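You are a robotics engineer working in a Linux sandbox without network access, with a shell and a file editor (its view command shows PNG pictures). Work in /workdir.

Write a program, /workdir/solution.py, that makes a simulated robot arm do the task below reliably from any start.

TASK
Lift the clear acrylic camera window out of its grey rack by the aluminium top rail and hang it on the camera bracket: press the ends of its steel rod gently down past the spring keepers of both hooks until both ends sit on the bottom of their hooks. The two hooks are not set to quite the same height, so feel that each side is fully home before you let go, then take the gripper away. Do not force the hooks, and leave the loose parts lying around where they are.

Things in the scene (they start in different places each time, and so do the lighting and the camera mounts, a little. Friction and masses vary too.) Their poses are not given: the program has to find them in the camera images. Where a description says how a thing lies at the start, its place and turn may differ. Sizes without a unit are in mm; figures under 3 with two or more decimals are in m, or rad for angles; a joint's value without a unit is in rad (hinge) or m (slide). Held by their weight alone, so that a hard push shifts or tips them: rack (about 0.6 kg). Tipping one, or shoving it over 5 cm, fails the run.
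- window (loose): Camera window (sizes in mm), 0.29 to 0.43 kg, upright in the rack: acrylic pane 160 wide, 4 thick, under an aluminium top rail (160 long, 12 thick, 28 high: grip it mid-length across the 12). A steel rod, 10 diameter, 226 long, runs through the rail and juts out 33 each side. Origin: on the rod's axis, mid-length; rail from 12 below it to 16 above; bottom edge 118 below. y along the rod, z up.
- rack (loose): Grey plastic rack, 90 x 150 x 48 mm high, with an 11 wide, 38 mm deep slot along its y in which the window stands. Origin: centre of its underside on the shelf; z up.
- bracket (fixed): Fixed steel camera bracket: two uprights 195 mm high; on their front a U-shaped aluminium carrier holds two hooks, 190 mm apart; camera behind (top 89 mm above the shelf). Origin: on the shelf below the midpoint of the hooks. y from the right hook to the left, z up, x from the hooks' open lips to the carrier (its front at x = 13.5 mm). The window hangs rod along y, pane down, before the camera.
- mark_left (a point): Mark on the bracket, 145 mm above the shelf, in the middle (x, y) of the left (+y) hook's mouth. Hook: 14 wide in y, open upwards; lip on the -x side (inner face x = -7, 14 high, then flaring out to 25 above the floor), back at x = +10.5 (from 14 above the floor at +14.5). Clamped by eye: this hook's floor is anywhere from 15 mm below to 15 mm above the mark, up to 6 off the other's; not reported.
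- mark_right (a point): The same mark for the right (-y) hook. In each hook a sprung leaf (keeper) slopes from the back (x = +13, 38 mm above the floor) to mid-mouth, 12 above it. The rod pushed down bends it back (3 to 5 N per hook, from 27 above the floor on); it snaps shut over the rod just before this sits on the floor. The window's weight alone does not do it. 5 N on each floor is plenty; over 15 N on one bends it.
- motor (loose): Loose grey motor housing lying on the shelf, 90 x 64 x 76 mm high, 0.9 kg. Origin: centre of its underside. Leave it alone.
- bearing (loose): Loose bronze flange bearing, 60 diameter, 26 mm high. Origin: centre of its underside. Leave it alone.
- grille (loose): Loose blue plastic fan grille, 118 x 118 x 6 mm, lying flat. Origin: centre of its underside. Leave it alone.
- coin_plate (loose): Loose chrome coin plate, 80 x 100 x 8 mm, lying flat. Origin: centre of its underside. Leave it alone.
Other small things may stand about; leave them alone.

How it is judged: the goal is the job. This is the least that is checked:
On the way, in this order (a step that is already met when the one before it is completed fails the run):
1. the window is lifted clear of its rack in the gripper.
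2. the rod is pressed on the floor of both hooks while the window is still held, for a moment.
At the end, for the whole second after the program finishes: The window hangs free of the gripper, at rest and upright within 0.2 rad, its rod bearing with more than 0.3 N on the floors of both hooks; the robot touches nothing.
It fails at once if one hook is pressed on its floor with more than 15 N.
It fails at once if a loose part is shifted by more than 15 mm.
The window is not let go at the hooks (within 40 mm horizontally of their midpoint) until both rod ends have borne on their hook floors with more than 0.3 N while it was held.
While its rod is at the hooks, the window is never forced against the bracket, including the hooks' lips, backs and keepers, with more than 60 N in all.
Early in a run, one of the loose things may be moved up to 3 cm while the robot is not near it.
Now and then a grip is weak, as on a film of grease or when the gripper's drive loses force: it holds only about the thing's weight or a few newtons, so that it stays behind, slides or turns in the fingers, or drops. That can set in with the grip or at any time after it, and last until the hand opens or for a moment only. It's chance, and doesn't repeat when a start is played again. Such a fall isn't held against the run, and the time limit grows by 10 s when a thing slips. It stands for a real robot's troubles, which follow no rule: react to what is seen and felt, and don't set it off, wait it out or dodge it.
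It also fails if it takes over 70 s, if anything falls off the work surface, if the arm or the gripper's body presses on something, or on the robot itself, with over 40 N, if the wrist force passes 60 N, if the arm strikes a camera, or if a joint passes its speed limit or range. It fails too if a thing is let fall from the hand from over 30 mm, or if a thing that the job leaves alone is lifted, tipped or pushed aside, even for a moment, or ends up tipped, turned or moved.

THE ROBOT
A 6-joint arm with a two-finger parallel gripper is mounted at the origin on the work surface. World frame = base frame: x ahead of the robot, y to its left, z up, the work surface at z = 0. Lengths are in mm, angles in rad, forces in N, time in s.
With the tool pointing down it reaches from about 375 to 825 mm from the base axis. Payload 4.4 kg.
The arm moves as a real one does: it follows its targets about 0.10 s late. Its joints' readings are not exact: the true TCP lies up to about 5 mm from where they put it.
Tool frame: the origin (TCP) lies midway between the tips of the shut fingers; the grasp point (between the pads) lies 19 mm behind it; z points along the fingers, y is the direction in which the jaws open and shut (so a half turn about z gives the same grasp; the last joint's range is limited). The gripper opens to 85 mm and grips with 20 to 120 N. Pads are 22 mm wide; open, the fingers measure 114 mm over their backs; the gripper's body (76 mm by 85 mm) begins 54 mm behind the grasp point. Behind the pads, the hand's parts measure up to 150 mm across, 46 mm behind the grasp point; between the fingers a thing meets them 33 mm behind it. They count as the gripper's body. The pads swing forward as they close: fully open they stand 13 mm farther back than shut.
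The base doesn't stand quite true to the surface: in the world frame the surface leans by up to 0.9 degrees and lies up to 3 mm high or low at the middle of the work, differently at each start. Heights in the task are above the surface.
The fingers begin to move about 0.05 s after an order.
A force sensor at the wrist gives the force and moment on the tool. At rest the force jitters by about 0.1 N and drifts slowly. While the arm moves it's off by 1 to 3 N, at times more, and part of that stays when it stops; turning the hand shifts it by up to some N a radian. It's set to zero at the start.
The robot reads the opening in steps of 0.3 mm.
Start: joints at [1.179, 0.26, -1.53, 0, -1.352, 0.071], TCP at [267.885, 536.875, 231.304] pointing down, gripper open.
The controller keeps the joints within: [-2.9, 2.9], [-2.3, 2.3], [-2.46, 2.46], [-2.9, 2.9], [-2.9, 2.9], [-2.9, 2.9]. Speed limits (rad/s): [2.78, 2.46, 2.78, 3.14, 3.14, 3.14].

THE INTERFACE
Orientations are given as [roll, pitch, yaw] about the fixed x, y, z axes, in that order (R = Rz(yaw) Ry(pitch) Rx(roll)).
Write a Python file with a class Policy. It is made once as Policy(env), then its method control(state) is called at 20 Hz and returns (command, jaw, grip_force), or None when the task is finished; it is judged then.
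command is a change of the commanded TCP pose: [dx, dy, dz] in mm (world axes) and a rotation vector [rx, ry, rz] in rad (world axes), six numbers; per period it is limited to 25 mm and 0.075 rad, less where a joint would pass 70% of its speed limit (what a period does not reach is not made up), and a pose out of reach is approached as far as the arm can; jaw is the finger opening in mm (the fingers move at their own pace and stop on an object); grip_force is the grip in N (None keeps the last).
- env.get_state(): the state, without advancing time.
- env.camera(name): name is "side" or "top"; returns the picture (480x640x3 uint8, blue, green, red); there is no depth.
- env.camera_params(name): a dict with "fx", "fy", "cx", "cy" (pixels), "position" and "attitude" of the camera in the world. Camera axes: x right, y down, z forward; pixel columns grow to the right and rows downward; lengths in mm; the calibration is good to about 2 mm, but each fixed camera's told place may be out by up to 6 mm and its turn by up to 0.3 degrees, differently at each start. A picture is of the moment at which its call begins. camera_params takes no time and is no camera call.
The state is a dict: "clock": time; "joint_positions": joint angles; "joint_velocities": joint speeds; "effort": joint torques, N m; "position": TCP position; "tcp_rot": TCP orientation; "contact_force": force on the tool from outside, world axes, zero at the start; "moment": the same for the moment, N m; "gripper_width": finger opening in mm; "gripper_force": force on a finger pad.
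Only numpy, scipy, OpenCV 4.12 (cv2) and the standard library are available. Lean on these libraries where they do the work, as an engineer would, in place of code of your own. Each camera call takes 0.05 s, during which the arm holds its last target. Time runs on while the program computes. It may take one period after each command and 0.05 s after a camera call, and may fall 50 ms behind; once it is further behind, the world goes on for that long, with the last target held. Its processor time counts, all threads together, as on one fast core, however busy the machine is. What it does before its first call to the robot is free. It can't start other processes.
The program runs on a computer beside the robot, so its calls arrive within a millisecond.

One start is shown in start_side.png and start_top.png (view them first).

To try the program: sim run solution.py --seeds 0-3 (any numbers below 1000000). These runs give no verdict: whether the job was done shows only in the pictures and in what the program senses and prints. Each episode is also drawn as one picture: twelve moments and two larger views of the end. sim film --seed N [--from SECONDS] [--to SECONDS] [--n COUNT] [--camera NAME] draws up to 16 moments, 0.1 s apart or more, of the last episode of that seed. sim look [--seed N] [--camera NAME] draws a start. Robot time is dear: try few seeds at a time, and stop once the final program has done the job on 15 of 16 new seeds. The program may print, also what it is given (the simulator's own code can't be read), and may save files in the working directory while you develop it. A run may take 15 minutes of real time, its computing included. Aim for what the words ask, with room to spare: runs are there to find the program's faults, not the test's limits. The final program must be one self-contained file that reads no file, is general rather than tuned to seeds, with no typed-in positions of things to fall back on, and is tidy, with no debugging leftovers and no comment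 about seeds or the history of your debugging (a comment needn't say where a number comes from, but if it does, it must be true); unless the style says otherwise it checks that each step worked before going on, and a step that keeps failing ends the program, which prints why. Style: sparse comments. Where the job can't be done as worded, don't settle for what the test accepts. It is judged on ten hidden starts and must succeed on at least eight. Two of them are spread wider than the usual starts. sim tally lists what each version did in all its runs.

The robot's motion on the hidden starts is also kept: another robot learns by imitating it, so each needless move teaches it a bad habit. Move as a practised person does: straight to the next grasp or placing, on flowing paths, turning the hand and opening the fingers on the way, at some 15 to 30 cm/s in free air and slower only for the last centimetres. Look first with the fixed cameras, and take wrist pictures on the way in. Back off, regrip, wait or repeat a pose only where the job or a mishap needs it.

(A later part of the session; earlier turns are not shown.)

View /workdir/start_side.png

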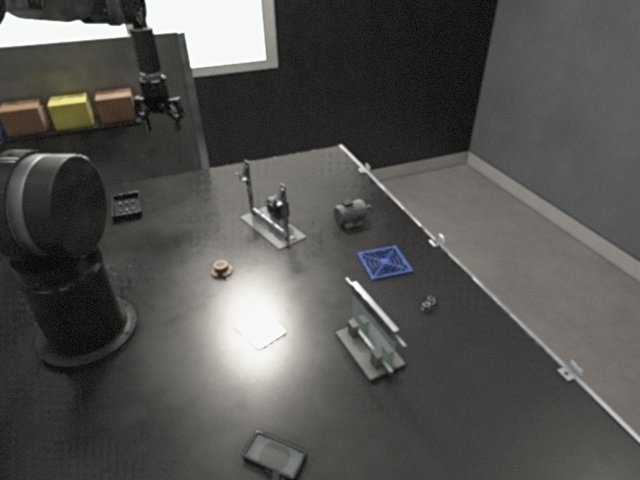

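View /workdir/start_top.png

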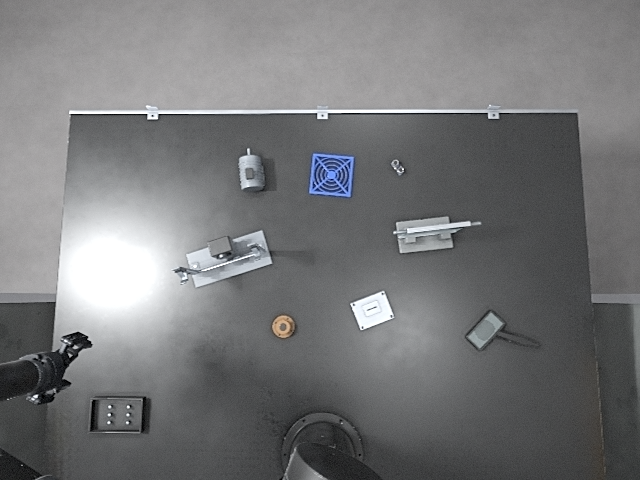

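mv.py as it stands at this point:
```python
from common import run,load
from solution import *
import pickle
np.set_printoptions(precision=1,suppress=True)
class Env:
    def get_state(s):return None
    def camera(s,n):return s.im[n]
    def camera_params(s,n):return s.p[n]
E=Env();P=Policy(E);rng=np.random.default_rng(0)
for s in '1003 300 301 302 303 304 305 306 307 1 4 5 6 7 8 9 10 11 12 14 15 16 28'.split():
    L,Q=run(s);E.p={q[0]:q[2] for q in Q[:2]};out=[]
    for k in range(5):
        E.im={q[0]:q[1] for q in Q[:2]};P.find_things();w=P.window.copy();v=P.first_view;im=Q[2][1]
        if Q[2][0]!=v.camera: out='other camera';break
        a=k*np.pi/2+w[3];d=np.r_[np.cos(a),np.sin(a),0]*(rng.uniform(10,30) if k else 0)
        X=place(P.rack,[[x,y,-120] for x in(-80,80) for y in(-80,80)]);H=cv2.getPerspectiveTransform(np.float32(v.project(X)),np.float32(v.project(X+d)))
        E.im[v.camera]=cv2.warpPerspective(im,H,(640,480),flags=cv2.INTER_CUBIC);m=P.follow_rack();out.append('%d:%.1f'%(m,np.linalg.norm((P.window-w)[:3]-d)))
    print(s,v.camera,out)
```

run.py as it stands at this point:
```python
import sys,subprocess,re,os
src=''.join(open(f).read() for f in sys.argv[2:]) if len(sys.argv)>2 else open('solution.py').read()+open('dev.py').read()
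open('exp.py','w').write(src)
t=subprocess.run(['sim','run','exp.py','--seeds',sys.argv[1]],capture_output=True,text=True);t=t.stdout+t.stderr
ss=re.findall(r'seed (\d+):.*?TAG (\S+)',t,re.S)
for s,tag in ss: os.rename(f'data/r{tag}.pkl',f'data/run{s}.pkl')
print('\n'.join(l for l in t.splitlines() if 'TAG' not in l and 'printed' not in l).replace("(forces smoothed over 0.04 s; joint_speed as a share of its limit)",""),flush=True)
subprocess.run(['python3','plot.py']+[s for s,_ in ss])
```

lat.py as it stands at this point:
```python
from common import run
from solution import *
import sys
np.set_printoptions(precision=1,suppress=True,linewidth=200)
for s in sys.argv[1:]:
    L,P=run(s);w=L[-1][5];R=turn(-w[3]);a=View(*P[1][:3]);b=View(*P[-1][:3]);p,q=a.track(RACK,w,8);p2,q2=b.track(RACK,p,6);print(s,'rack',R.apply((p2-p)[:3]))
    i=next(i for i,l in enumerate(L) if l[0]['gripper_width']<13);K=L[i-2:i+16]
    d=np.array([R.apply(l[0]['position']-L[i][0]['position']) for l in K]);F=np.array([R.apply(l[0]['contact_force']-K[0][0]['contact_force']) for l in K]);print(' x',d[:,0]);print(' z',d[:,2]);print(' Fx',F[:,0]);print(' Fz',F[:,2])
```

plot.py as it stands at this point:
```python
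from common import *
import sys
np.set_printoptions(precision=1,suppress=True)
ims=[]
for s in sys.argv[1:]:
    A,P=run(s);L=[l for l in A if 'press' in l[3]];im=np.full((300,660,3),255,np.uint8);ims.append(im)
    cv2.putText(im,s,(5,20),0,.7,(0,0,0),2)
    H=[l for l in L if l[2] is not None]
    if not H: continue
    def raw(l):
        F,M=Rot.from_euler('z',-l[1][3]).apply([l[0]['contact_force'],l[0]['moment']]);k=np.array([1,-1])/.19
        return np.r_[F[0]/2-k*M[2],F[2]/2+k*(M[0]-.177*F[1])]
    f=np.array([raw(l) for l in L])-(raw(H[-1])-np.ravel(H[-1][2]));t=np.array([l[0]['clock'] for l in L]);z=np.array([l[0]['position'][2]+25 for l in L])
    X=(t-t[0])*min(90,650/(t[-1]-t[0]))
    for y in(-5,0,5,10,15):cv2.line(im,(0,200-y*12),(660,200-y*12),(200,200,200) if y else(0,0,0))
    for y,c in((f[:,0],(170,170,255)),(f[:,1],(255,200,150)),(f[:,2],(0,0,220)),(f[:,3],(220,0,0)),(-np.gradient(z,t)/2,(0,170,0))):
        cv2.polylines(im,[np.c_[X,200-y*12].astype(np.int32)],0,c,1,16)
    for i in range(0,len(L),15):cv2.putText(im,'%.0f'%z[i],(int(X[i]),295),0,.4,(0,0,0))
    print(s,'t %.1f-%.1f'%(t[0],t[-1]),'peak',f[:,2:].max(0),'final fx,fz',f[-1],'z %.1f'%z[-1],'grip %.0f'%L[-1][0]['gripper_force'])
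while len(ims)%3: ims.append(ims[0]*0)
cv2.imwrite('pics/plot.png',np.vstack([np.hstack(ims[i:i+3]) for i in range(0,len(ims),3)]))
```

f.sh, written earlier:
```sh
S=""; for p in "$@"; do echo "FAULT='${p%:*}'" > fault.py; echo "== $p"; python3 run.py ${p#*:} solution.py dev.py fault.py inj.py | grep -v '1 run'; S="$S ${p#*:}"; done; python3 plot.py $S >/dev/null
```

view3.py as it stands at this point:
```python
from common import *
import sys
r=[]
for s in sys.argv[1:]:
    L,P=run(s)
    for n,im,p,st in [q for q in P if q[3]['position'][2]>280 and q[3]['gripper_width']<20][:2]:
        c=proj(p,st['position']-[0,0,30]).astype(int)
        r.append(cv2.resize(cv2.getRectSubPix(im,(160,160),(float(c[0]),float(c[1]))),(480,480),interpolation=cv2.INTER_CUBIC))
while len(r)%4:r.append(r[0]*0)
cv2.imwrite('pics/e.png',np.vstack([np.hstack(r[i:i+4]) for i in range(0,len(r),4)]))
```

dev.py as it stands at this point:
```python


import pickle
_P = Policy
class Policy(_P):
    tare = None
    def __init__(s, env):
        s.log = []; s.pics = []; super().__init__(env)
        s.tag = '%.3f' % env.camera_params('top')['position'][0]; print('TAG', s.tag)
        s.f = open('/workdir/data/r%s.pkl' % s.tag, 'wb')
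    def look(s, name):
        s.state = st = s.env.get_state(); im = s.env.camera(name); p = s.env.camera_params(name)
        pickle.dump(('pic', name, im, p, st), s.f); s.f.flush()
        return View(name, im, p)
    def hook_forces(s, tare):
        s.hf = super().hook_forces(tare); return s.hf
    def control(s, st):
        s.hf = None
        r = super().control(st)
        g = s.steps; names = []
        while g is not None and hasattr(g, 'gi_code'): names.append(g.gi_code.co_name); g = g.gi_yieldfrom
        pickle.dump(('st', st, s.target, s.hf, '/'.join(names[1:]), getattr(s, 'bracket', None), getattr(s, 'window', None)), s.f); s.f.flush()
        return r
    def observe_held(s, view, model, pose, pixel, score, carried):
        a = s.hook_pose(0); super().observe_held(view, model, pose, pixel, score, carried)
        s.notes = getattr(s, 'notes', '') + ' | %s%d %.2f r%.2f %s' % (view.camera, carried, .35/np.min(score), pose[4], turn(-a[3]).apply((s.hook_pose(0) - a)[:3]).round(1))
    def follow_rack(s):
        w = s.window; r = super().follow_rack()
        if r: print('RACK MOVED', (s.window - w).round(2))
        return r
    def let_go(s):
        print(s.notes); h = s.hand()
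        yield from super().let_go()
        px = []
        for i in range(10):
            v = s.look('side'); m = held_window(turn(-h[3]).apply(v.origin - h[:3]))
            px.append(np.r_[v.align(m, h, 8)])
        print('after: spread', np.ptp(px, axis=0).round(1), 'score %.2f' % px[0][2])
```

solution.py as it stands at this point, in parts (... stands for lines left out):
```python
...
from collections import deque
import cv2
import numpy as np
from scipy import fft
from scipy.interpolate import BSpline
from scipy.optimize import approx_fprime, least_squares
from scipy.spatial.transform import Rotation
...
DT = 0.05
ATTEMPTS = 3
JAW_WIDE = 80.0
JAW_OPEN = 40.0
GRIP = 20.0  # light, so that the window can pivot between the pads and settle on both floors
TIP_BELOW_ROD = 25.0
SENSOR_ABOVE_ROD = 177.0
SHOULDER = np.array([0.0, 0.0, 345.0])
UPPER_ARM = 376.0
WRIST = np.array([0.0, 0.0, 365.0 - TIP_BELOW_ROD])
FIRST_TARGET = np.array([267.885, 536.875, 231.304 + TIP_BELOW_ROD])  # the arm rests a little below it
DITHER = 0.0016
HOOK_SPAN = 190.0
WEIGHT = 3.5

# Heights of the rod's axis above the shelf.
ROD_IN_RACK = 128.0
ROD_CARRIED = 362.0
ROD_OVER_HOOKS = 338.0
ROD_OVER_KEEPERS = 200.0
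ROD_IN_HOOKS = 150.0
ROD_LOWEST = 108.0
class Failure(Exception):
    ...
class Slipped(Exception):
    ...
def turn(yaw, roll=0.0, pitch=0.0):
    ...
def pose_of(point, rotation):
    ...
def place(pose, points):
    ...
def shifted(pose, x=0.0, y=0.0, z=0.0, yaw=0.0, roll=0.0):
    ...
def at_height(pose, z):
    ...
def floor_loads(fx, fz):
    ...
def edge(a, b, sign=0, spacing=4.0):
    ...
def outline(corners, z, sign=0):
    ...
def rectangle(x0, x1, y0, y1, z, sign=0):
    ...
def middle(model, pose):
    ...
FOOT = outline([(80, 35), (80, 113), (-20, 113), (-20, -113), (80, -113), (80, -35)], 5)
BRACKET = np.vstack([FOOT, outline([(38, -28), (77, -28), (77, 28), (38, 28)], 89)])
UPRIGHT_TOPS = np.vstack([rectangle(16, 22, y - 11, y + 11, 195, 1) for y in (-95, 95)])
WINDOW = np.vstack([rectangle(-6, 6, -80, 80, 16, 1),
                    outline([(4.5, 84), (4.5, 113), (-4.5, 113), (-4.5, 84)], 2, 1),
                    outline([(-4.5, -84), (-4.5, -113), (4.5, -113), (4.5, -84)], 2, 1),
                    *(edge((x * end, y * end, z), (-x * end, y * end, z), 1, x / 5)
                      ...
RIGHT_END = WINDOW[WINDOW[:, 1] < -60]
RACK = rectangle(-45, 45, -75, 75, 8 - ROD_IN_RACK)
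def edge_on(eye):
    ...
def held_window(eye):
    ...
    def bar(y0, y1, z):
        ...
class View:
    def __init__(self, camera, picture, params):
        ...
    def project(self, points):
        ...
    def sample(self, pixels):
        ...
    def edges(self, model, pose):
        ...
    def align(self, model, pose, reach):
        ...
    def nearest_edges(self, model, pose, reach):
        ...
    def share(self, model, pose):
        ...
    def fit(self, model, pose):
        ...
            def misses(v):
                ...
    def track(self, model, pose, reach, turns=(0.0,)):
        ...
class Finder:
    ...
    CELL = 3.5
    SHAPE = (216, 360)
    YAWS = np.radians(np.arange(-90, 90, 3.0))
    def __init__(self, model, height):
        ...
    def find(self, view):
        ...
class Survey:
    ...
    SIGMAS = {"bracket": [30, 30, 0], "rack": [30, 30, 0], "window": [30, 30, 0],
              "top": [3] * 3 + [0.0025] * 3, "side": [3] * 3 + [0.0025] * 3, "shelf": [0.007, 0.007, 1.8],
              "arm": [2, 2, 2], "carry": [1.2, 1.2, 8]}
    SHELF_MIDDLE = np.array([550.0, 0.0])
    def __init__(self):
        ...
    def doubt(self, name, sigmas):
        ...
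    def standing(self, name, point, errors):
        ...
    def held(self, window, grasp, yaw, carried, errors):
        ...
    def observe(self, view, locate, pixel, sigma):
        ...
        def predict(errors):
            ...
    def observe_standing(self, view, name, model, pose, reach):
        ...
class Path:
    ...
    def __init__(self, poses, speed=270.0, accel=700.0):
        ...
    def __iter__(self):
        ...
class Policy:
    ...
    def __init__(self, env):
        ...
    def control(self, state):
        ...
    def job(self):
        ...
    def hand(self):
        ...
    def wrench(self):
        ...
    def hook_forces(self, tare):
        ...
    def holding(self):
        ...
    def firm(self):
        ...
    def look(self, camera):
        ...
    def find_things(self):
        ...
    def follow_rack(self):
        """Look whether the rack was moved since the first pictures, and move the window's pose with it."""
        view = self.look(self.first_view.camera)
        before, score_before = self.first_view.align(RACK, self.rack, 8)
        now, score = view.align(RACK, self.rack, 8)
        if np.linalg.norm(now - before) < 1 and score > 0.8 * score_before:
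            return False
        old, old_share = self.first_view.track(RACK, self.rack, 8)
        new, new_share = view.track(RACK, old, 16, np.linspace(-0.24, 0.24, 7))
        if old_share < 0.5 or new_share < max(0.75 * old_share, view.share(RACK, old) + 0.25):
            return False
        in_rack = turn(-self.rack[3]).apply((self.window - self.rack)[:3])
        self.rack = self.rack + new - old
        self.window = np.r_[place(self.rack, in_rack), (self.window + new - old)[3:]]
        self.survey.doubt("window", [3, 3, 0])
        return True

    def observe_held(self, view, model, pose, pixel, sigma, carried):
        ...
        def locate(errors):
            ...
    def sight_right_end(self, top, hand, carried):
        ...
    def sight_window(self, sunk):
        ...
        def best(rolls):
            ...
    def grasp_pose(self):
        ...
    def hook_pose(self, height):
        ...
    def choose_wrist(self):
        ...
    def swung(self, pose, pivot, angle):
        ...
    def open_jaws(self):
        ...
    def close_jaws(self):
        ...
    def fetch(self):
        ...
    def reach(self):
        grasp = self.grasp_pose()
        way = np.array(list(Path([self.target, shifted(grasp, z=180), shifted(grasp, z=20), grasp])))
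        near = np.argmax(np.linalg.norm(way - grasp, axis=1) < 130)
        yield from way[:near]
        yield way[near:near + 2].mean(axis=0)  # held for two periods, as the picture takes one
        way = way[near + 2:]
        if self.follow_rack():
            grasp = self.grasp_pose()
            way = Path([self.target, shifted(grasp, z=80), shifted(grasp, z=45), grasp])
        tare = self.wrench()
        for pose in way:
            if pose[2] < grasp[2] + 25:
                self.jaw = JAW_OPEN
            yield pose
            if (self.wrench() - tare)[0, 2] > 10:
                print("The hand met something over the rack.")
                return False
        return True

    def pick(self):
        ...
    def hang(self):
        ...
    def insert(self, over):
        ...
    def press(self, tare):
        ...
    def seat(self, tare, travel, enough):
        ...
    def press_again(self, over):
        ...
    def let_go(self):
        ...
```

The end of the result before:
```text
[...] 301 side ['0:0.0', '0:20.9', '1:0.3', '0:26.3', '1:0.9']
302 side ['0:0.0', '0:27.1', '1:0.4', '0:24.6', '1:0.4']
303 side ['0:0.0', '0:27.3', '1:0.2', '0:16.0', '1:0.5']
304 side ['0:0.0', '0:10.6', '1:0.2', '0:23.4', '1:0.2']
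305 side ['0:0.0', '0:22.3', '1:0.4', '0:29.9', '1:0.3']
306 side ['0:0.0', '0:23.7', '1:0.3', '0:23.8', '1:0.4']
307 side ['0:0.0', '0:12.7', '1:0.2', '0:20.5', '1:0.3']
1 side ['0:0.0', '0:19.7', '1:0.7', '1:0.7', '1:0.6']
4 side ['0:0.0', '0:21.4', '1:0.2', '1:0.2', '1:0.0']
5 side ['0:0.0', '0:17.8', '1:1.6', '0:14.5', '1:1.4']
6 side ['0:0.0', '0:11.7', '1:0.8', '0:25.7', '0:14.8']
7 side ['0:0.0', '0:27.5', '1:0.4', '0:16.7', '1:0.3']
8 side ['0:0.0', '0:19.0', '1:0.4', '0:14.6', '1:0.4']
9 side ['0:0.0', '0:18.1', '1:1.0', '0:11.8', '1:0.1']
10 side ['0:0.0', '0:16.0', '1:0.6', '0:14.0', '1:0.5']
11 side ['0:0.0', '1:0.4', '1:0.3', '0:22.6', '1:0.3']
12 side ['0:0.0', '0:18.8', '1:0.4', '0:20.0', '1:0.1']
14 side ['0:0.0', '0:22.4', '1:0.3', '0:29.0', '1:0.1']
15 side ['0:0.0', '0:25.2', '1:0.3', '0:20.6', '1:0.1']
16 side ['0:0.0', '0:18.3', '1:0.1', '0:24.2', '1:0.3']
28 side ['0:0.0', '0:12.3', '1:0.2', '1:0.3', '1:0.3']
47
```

```bash
cd /workdir; python3 - <<'E'
t=open('solution.py').read()
def R(a,b):
    global t
    assert t.count(a)==1,a
    t=t.replace(a,b)
R('''        if old_share < 0.5 or new_share < max(0.75 * old_share, view.share(RACK, old) + 0.25):''','''        if new_share < max(0.45, 0.8 * old_share, view.share(RACK, old) + 0.06) or np.linalg.norm(new - old) < 3:''')
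R('''axis=1) < 130)''','''axis=1) < LAST_LOOK[self.first_view.camera])''')
R("WEIGHT = 3.5\n",'WEIGHT = 3.5\nLAST_LOOK = {"side": 130, "top": 300}  # from the rack, before the arm hides it\n')
open('solution.py','w').write(t)
E
python3 mv.py; python3 run.py 1003,2 | grep -v drawn; python3 lat.py 1003 2; bash f.sh xm:17;  python3 lat.py 17; python3 plot.py 1003 2 17 >/dev/null
```

View /workdir/pics/plot.png

```text
1003 top ['0:0.0', '0:22.7', '0:15.4', '0:10.8', '0:10.3']
300 side ['0:0.0', '1:0.5', '1:0.6', '1:1.2', '1:0.4']
301 side ['0:0.0', '1:0.1', '1:0.3', '1:0.8', '1:0.9']
302 side ['0:0.0', '1:0.5', '1:0.4', '1:0.2', '1:0.4']
303 side ['0:0.0', '1:0.1', '1:0.2', '1:0.3', '1:0.5']
304 side ['0:0.0', '1:0.1', '1:0.2', '1:7.9', '1:0.2']
305 side ['0:0.0', '1:0.2', '1:0.4', '1:0.3', '1:0.3']
306 side ['0:0.0', '1:0.3', '1:0.3', '1:0.5', '1:0.4']
307 side ['0:0.0', '1:0.0', '1:0.2', '1:0.5', '1:0.3']
1 side ['0:0.0', '1:0.5', '1:0.7', '1:0.7', '1:0.6']
4 side ['0:0.0', '1:0.2', '1:0.2', '1:0.2', '1:0.0']
5 side ['0:0.0', '1:0.8', '1:1.6', '1:0.4', '1:1.4']
6 side ['0:0.0', '0:11.7', '1:0.8', '1:0.7', '1:0.8']
7 side ['0:0.0', '1:0.3', '1:0.4', '1:0.2', '1:0.3']
8 side ['0:0.0', '1:0.2', '1:0.4', '1:0.1', '1:0.4']
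9 side ['0:0.0', '1:1.0', '1:1.0', '1:1.4', '1:0.1']
10 side ['0:0.0', '1:0.4', '1:0.6', '1:0.4', '1:0.5']
11 side ['0:0.0', '1:0.4', '1:0.3', '1:0.2', '1:0.3']
12 side ['0:0.0', '1:0.6', '1:0.4', '1:0.5', '1:0.1']
14 side ['0:0.0', '1:0.1', '1:0.3', '1:0.0', '1:0.1']
15 side ['0:0.0', '1:0.2', '1:0.3', '1:0.4', '1:0.1']
16 side ['0:0.0', '1:0.3', '1:0.1', '1:0.2', '1:0.3']
28 side ['0:0.0', '1:0.3', '1:0.2', '1:0.3', '1:0.3']
seed 1003: ran (18.67 s, 0.27 s of it while the program computed)
  peaks : {'wrist_N': 12.44, 'joint_speed': 0.32}
     | side1 0.66 r0.00 [-0.5  0.3 -0.2] | side1 0.66 r0.00 [-0.   0.1 -0.1] | top1 0.81 r0.00 [ 0.2  0.7 -0.2]
    Hung: the hooks' floors bore 1.8 N (left) and 7.2 N (right) before letting go.
    after: spread [0. 0. 0.] score 0.61
seed 2: ran (16.74 s, 0.19 s of it while the program computed)
  peaks : {'wrist_N': 10.68, 'joint_speed': 0.29}
     | top0 0.74 r0.00 [-3.8 -1.  -0.1] | side1 0.39 r-0.00 [-0.2 -0.  -0. ]
    Hung: the hooks' floors bore 7.8 N (left) and 2.8 N (right) before letting go.
    after: spread [0.4 0.  0. ] score 0.39
2 run
1003 t 10.2-15.7 peak [3.6 7.1] final fx,fz [0.3 0.9 1.8 7.1] z 152.8 grip 26
2 t 9.6-13.8 peak [7.9 2.9] final fx,fz [ 0.3 -0.2  7.9  2.7] z 150.6 grip 23
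1003 rack [-2.2  0.4 -0. ]
 x [-0.1 -0.1  0.   0.1  0.1  0.2 -0.3 -2.2 -2.9 -1.8 -0.1  0.9  1.4  1.9  2.3  2.4  2.4  2.2]
 z [ -0.   -0.    0.   -0.   -0.    0.    0.1   1.7   6.1  13.5  23.4  35.3  48.7  63.1  78.1  93.  107.5 121.7]
 Fx [ 0.  -0.  10.2 -0.4 -0.5 -0.6  0.5  1.4 -0.8  0.3  1.5 -1.6 -0.8 -0.1  1.3  0.4  0.8 -0.7]
 Fz [ 0.   0.2  2.3  1.6  2.   2.  -3.9 -5.  -5.4 -4.8 -4.9 -4.9 -3.  -3.  -2.4 -3.3 -2.5 -2.6]
2 rack [16.7  0.4  0. ]
 x [-0.1 -0.1  0.   0.1  0.1  0.1 -0.2 -1.9 -3.  -2.  -0.1  0.9  1.7  2.2  2.4  2.6  2.6  2.4]
 z [ -0.   -0.    0.    0.    0.    0.    0.1   1.3   5.3  12.6  22.5  34.5  47.9  62.5  77.5  92.4 107.1 121.2]
 Fx [  0.   -8.1 -12.5  -2.6  -2.5  -2.4  -1.3  -0.4  -0.5  -0.3   1.2   0.2   0.7   0.3   0.5  -0.7  -1.6   0.6]
 Fz [ 0.   5.4  8.   6.1  6.1  6.2 -2.5 -5.6 -5.5 -4.6 -4.6 -5.6 -5.1 -4.3 -4.7 -6.2 -4.3 -5.9]
== xm:17
seed 17: ran (18.14 s, 0.29 s of it while the program computed)
  peaks : {'wrist_N': 25.42, 'joint_speed': 0.26}
     | side1 0.77 r-0.00 [ 4.1 -2.6  0. ] | side1 0.77 r-0.00 [ 0.  -1.   0.4]
    Hung: the hooks' floors bore 7.5 N (left) and 4.3 N (right) before letting go.
    after: spread [0. 0. 0.] score 0.76
seed 17 drawn, picture: /workdir/pics/film_136_17.png
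17 t 10.8-15.2 peak [10.1 11.4] final fx,fz [0.3 0.3 7.4 4.4] z 160.9 grip 23
17 rack [-4.6  0.6 -0. ]
 x [-0.1 -0.1  0.   0.1  0.1  0.1 -0.3 -2.2 -3.2 -1.9 -0.2  0.9  1.4  1.9  2.1  2.3  2.3  2.1]
 z [  0.    0.    0.    0.    0.    0.    0.1   1.8   6.1  13.6  23.6  35.5  48.9  63.4  78.3  93.2 107.9 122. ]
 Fx [ 0.   0.2 -0.2  0.9  1.1  1.   2.4  0.6  0.7 -0.3  0.5 -1.  -0.1  0.2 -1.4 -0.   0.7  0.4]
 Fz [ 0.   0.7  6.6  1.8  2.2  2.1 -5.1 -4.9 -4.8 -4.5 -4.4 -4.3 -3.1 -2.5 -2.1 -1.8 -3.1 -2.8]
```

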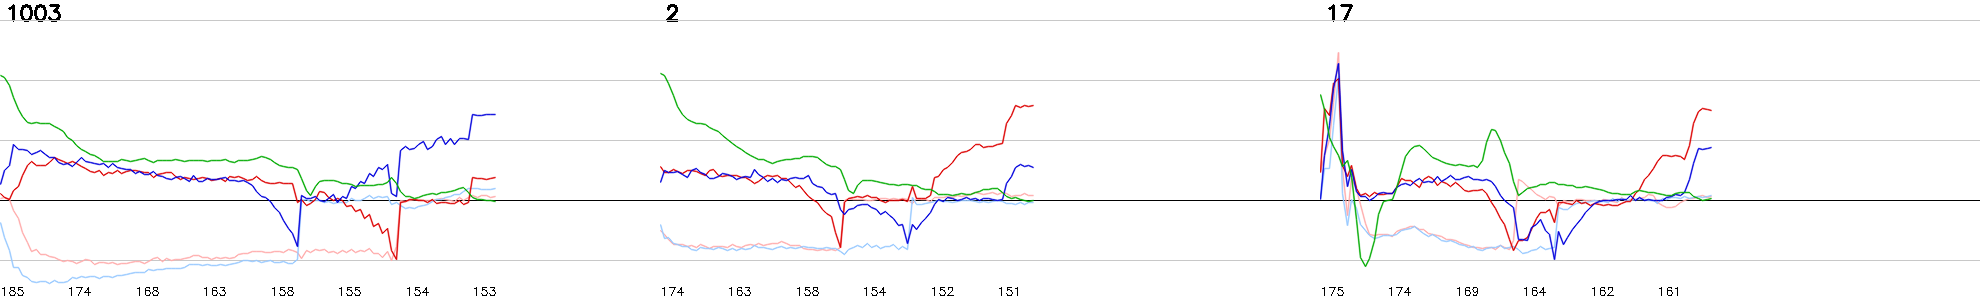

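```bash
cd /workdir; sed -i 's/a = s.hook_pose(0); super/a = s.hook_pose(0); ok = super/; s/^    def follow_rack(s):/        return ok\n&/' dev.py; python3 mv.py | head -1; sim run solution.py --seeds 2000-2007 | sed 's/(forces.*limit)//' | grep -v -e printed -e drawn;  sim run solution.py --seeds 2008-2015 | sed 's/(forces.*limit)//' | grep -v -e printed -e drawn; python3 - <<'E'
import cv2,glob,numpy as np
r=[]
for s in range(2000,2016):
    im=cv2.imread(glob.glob(f'pics/film_*_{s}.png')[0])[675+90:675+370,600+220:600+450];im=cv2.resize(im,None,fx=2,fy=1.75,interpolation=cv2.INTER_CUBIC);cv2.putText(im,str(s),(5,25),0,.8,(0,0,255),2);r.append(im)
cv2.imwrite('pics/e.png',np.vstack([np.hstack(r[i:i+4]) for i in range(0,16,4)]))
E
```

View /workdir/pics/e.png

```text
1003 top ['0:0.0', '1:0.1', '1:0.1', '1:0.3', '1:0.3']
seed 2000: ran (16.76 s, 0.36 s of it while the program computed)
  peaks : {'wrist_N': 10.21, 'joint_speed': 0.23}
    Hung: the hooks' floors bore 2.5 N (left) and 7.7 N (right) before letting go.
seed 2001: ran (15.86 s, 0.26 s of it while the program computed)
  peaks : {'wrist_N': 10.06, 'joint_speed': 0.32}
    Hung: the hooks' floors bore 8.5 N (left) and 3.9 N (right) before letting go.
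seed 2002: ran (15.87 s, 0.23 s of it while the program computed)
  peaks : {'wrist_N': 9.72, 'joint_speed': 0.17}
    Hung: the hooks' floors bore 7.1 N (left) and 3.3 N (right) before letting go.
seed 2003: ran (15.99 s, 0.29 s of it while the program computed)
  peaks : {'wrist_N': 9.42, 'joint_speed': 0.28}
    Hung: the hooks' floors bore 2.9 N (left) and 7.2 N (right) before letting go.
seed 2004: ran (16.2 s, 0.15 s of it while the program computed)
  peaks : {'wrist_N': 10.16, 'joint_speed': 0.31}
    Hung: the hooks' floors bore 4.4 N (left) and 3.0 N (right) before letting go.
seed 2005: ran (16.34 s, 0.29 s of it while the program computed)
  peaks : {'wrist_N': 8.72, 'joint_speed': 0.28}
    Hung: the hooks' floors bore 7.3 N (left) and 3.1 N (right) before letting go.
seed 2006: ran (19.8 s, 0.35 s of it while the program computed)
  peaks : {'wrist_N': 14.65, 'joint_speed': 0.27}
    Hung: the hooks' floors bore 4.1 N (left) and 7.8 N (right) before letting go.
seed 2007: ran (16.21 s, 0.21 s of it while the program computed)
  peaks : {'wrist_N': 11.78, 'joint_speed': 0.24}
    Hung: the hooks' floors bore 3.6 N (left) and 4.4 N (right) before letting go.
8 run
seed 2008: ran (15.97 s, 0.28 s of it while the program computed)
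  peaks : {'wrist_N': 11.01, 'joint_speed': 0.22}
    Hung: the hooks' floors bore 4.5 N (left) and 2.7 N (right) before letting go.
seed 2009: ran (17.23 s, 0.33 s of it while the program computed)
  peaks : {'wrist_N': 11.77, 'joint_speed': 0.24}
    Hung: the hooks' floors bore 2.1 N (left) and 6.8 N (right) before letting go.
seed 2010: ran (17.78 s, 0.38 s of it while the program computed)
  peaks : {'wrist_N': 11.9, 'joint_speed': 0.25}
    Hung: the hooks' floors bore 3.5 N (left) and 5.7 N (right) before letting go.
seed 2011: ran (16.66 s, 0.21 s of it while the program computed)
  peaks : {'wrist_N': 9.65, 'joint_speed': 0.31}
    Hung: the hooks' floors bore 6.9 N (left) and 2.8 N (right) before letting go.
seed 2012: ran (18.47 s, 0.28 s of it while the program computed)
  peaks : {'wrist_N': 9.53, 'joint_speed': 0.28}
    Hung: the hooks' floors bore 3.3 N (left) and 7.1 N (right) before letting go.
seed 2013: ran (15.77 s, 0.22 s of it while the program computed)
  peaks : {'wrist_N': 9.12, 'joint_speed': 0.2}
    Hung: the hooks' floors bore 6.7 N (left) and 2.9 N (right) before letting go.
seed 2014: ran (17.24 s, 0.29 s of it while the program computed)
  peaks : {'wrist_N': 10.97, 'joint_speed': 0.25}
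    Hung: the hooks' floors bore 3.8 N (left) and 8.1 N (right) before letting go.
seed 2015: ran (16.57 s, 0.37 s of it while the program computed)
  peaks : {'wrist_N': 12.21, 'joint_speed': 0.28}
    Hung: the hooks' floors bore 4.8 N (left) and 7.5 N (right) before letting go.
8 run
```

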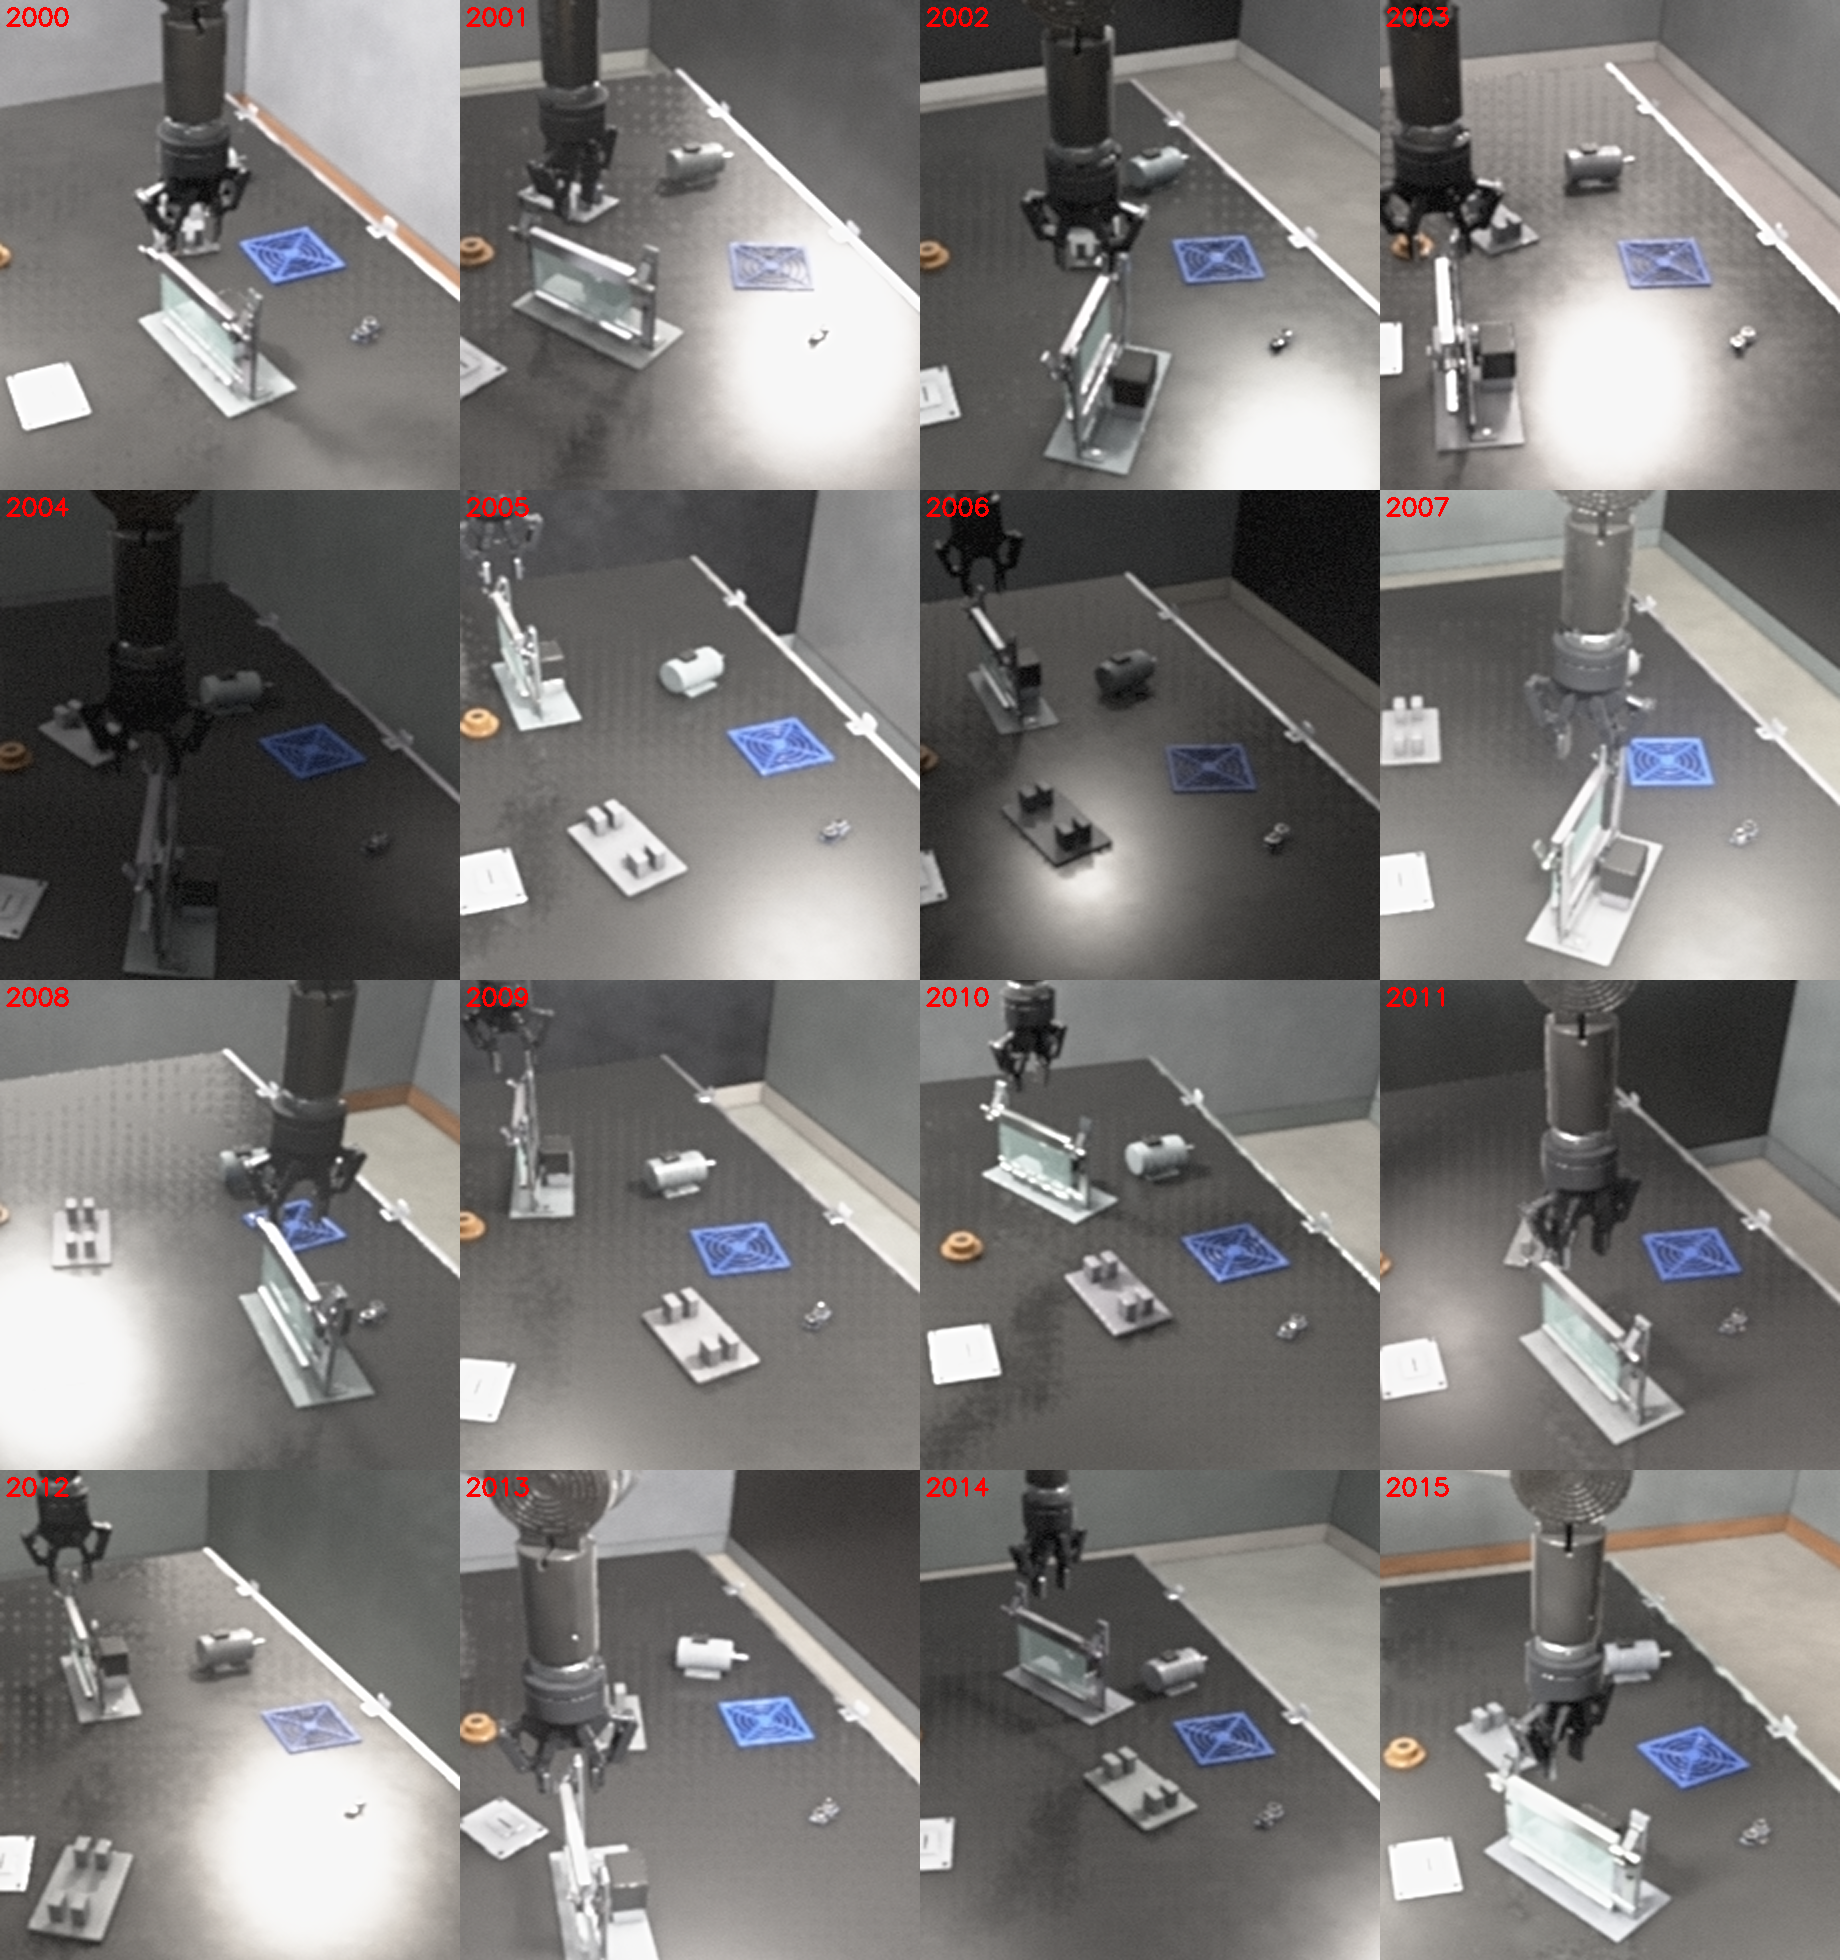

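```bash
cd /workdir; grep -nE "open\(|pickle|seed|debug" solution.py; awk 'length>120' solution.py; wc -l solution.py; grep -n "#" solution.py; sim tally | tail -12 | cut -c1-220
```

```text
678 solution.py
20:GRIP = 20.0  # light, so that the window can pivot between the pads and settle on both floors
26:FIRST_TARGET = np.array([267.885, 536.875, 231.304 + TIP_BELOW_ROD])  # the arm rests a little below it
30:LAST_LOOK = {"side": 130, "top": 300}  # from the rack, before the arm hides it
32:# Heights of the rod's axis above the shelf.
337:    # Sensing
447:        offset[2] -= max(survey.mean[survey.slots["carry"]][2], 0)  # a carried window only slides down
450:    # Moving
492:        yield way[near:near + 2].mean(axis=0)  # held for two periods, as the picture takes one
515:                out = grasp + np.r_[6 * grasp[:2] / np.hypot(*grasp[:2]), np.zeros(4)]  # the wrist lags inwards
645:            if last_z - hand_z > (speed + 2.5) * DT:  # a lurch is starting: take the target's lead away
version 22, exp.py: 1 runs, on seeds 14; peak wrist force 13 N, highest fall 19 mm, largest shift of a thing to be left alone 8 mm
version 23, exp.py: 8 runs, on seeds 300-307; peak wrist force 11 N, highest fall 0 mm, largest shift of a thing to be left alone 10 mm
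version 24, exp.py: 1 runs, on seeds 303; peak wrist force 10 N, highest fall 0 mm, largest shift of a thing to be left alone 5 mm
version 25, exp.py: 1 runs, on seeds 37; peak wrist force 73 N, highest fall 0 mm, largest shift of a thing to be left alone 0 mm
version 26, exp.py: 1 runs, on seeds 20; peak wrist force 5 N, highest fall 151 mm, largest shift of a thing to be left alone 7 mm
version 27, exp.py: 1 runs, on seeds 37; peak wrist force 11 N, highest fall 0 mm, largest shift of a thing to be left alone 5 mm
version 28, exp.py: 1 runs, on seeds 15; peak wrist force 12 N, highest fall 0 mm, largest shift of a thing to be left alone 6 mm
version 29, solution.py: 8 runs, on seeds 1000-1007; peak wrist force 33 N, highest fall 0 mm, largest shift of a thing to be left alone 13 mm
version 30, exp.py: 1 runs, on seeds 1003; peak wrist force 37 N, highest fall 0 mm, largest shift of a thing to be left alone 13 mm
version 31, exp.py: 2 runs, on seeds 2,1003; peak wrist force 12 N, highest fall 0 mm, largest shift of a thing to be left alone 2 mm
version 32, exp.py: 1 runs, on seeds 17; peak wrist force 25 N, highest fall 0 mm, largest shift of a thing to be left alone 5 mm
version 33, solution.py as it stands: 16 runs, on seeds 2000-2015; peak wrist force 15 N, highest fall 0 mm, largest shift of a thing to be left alone 4 mm
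```

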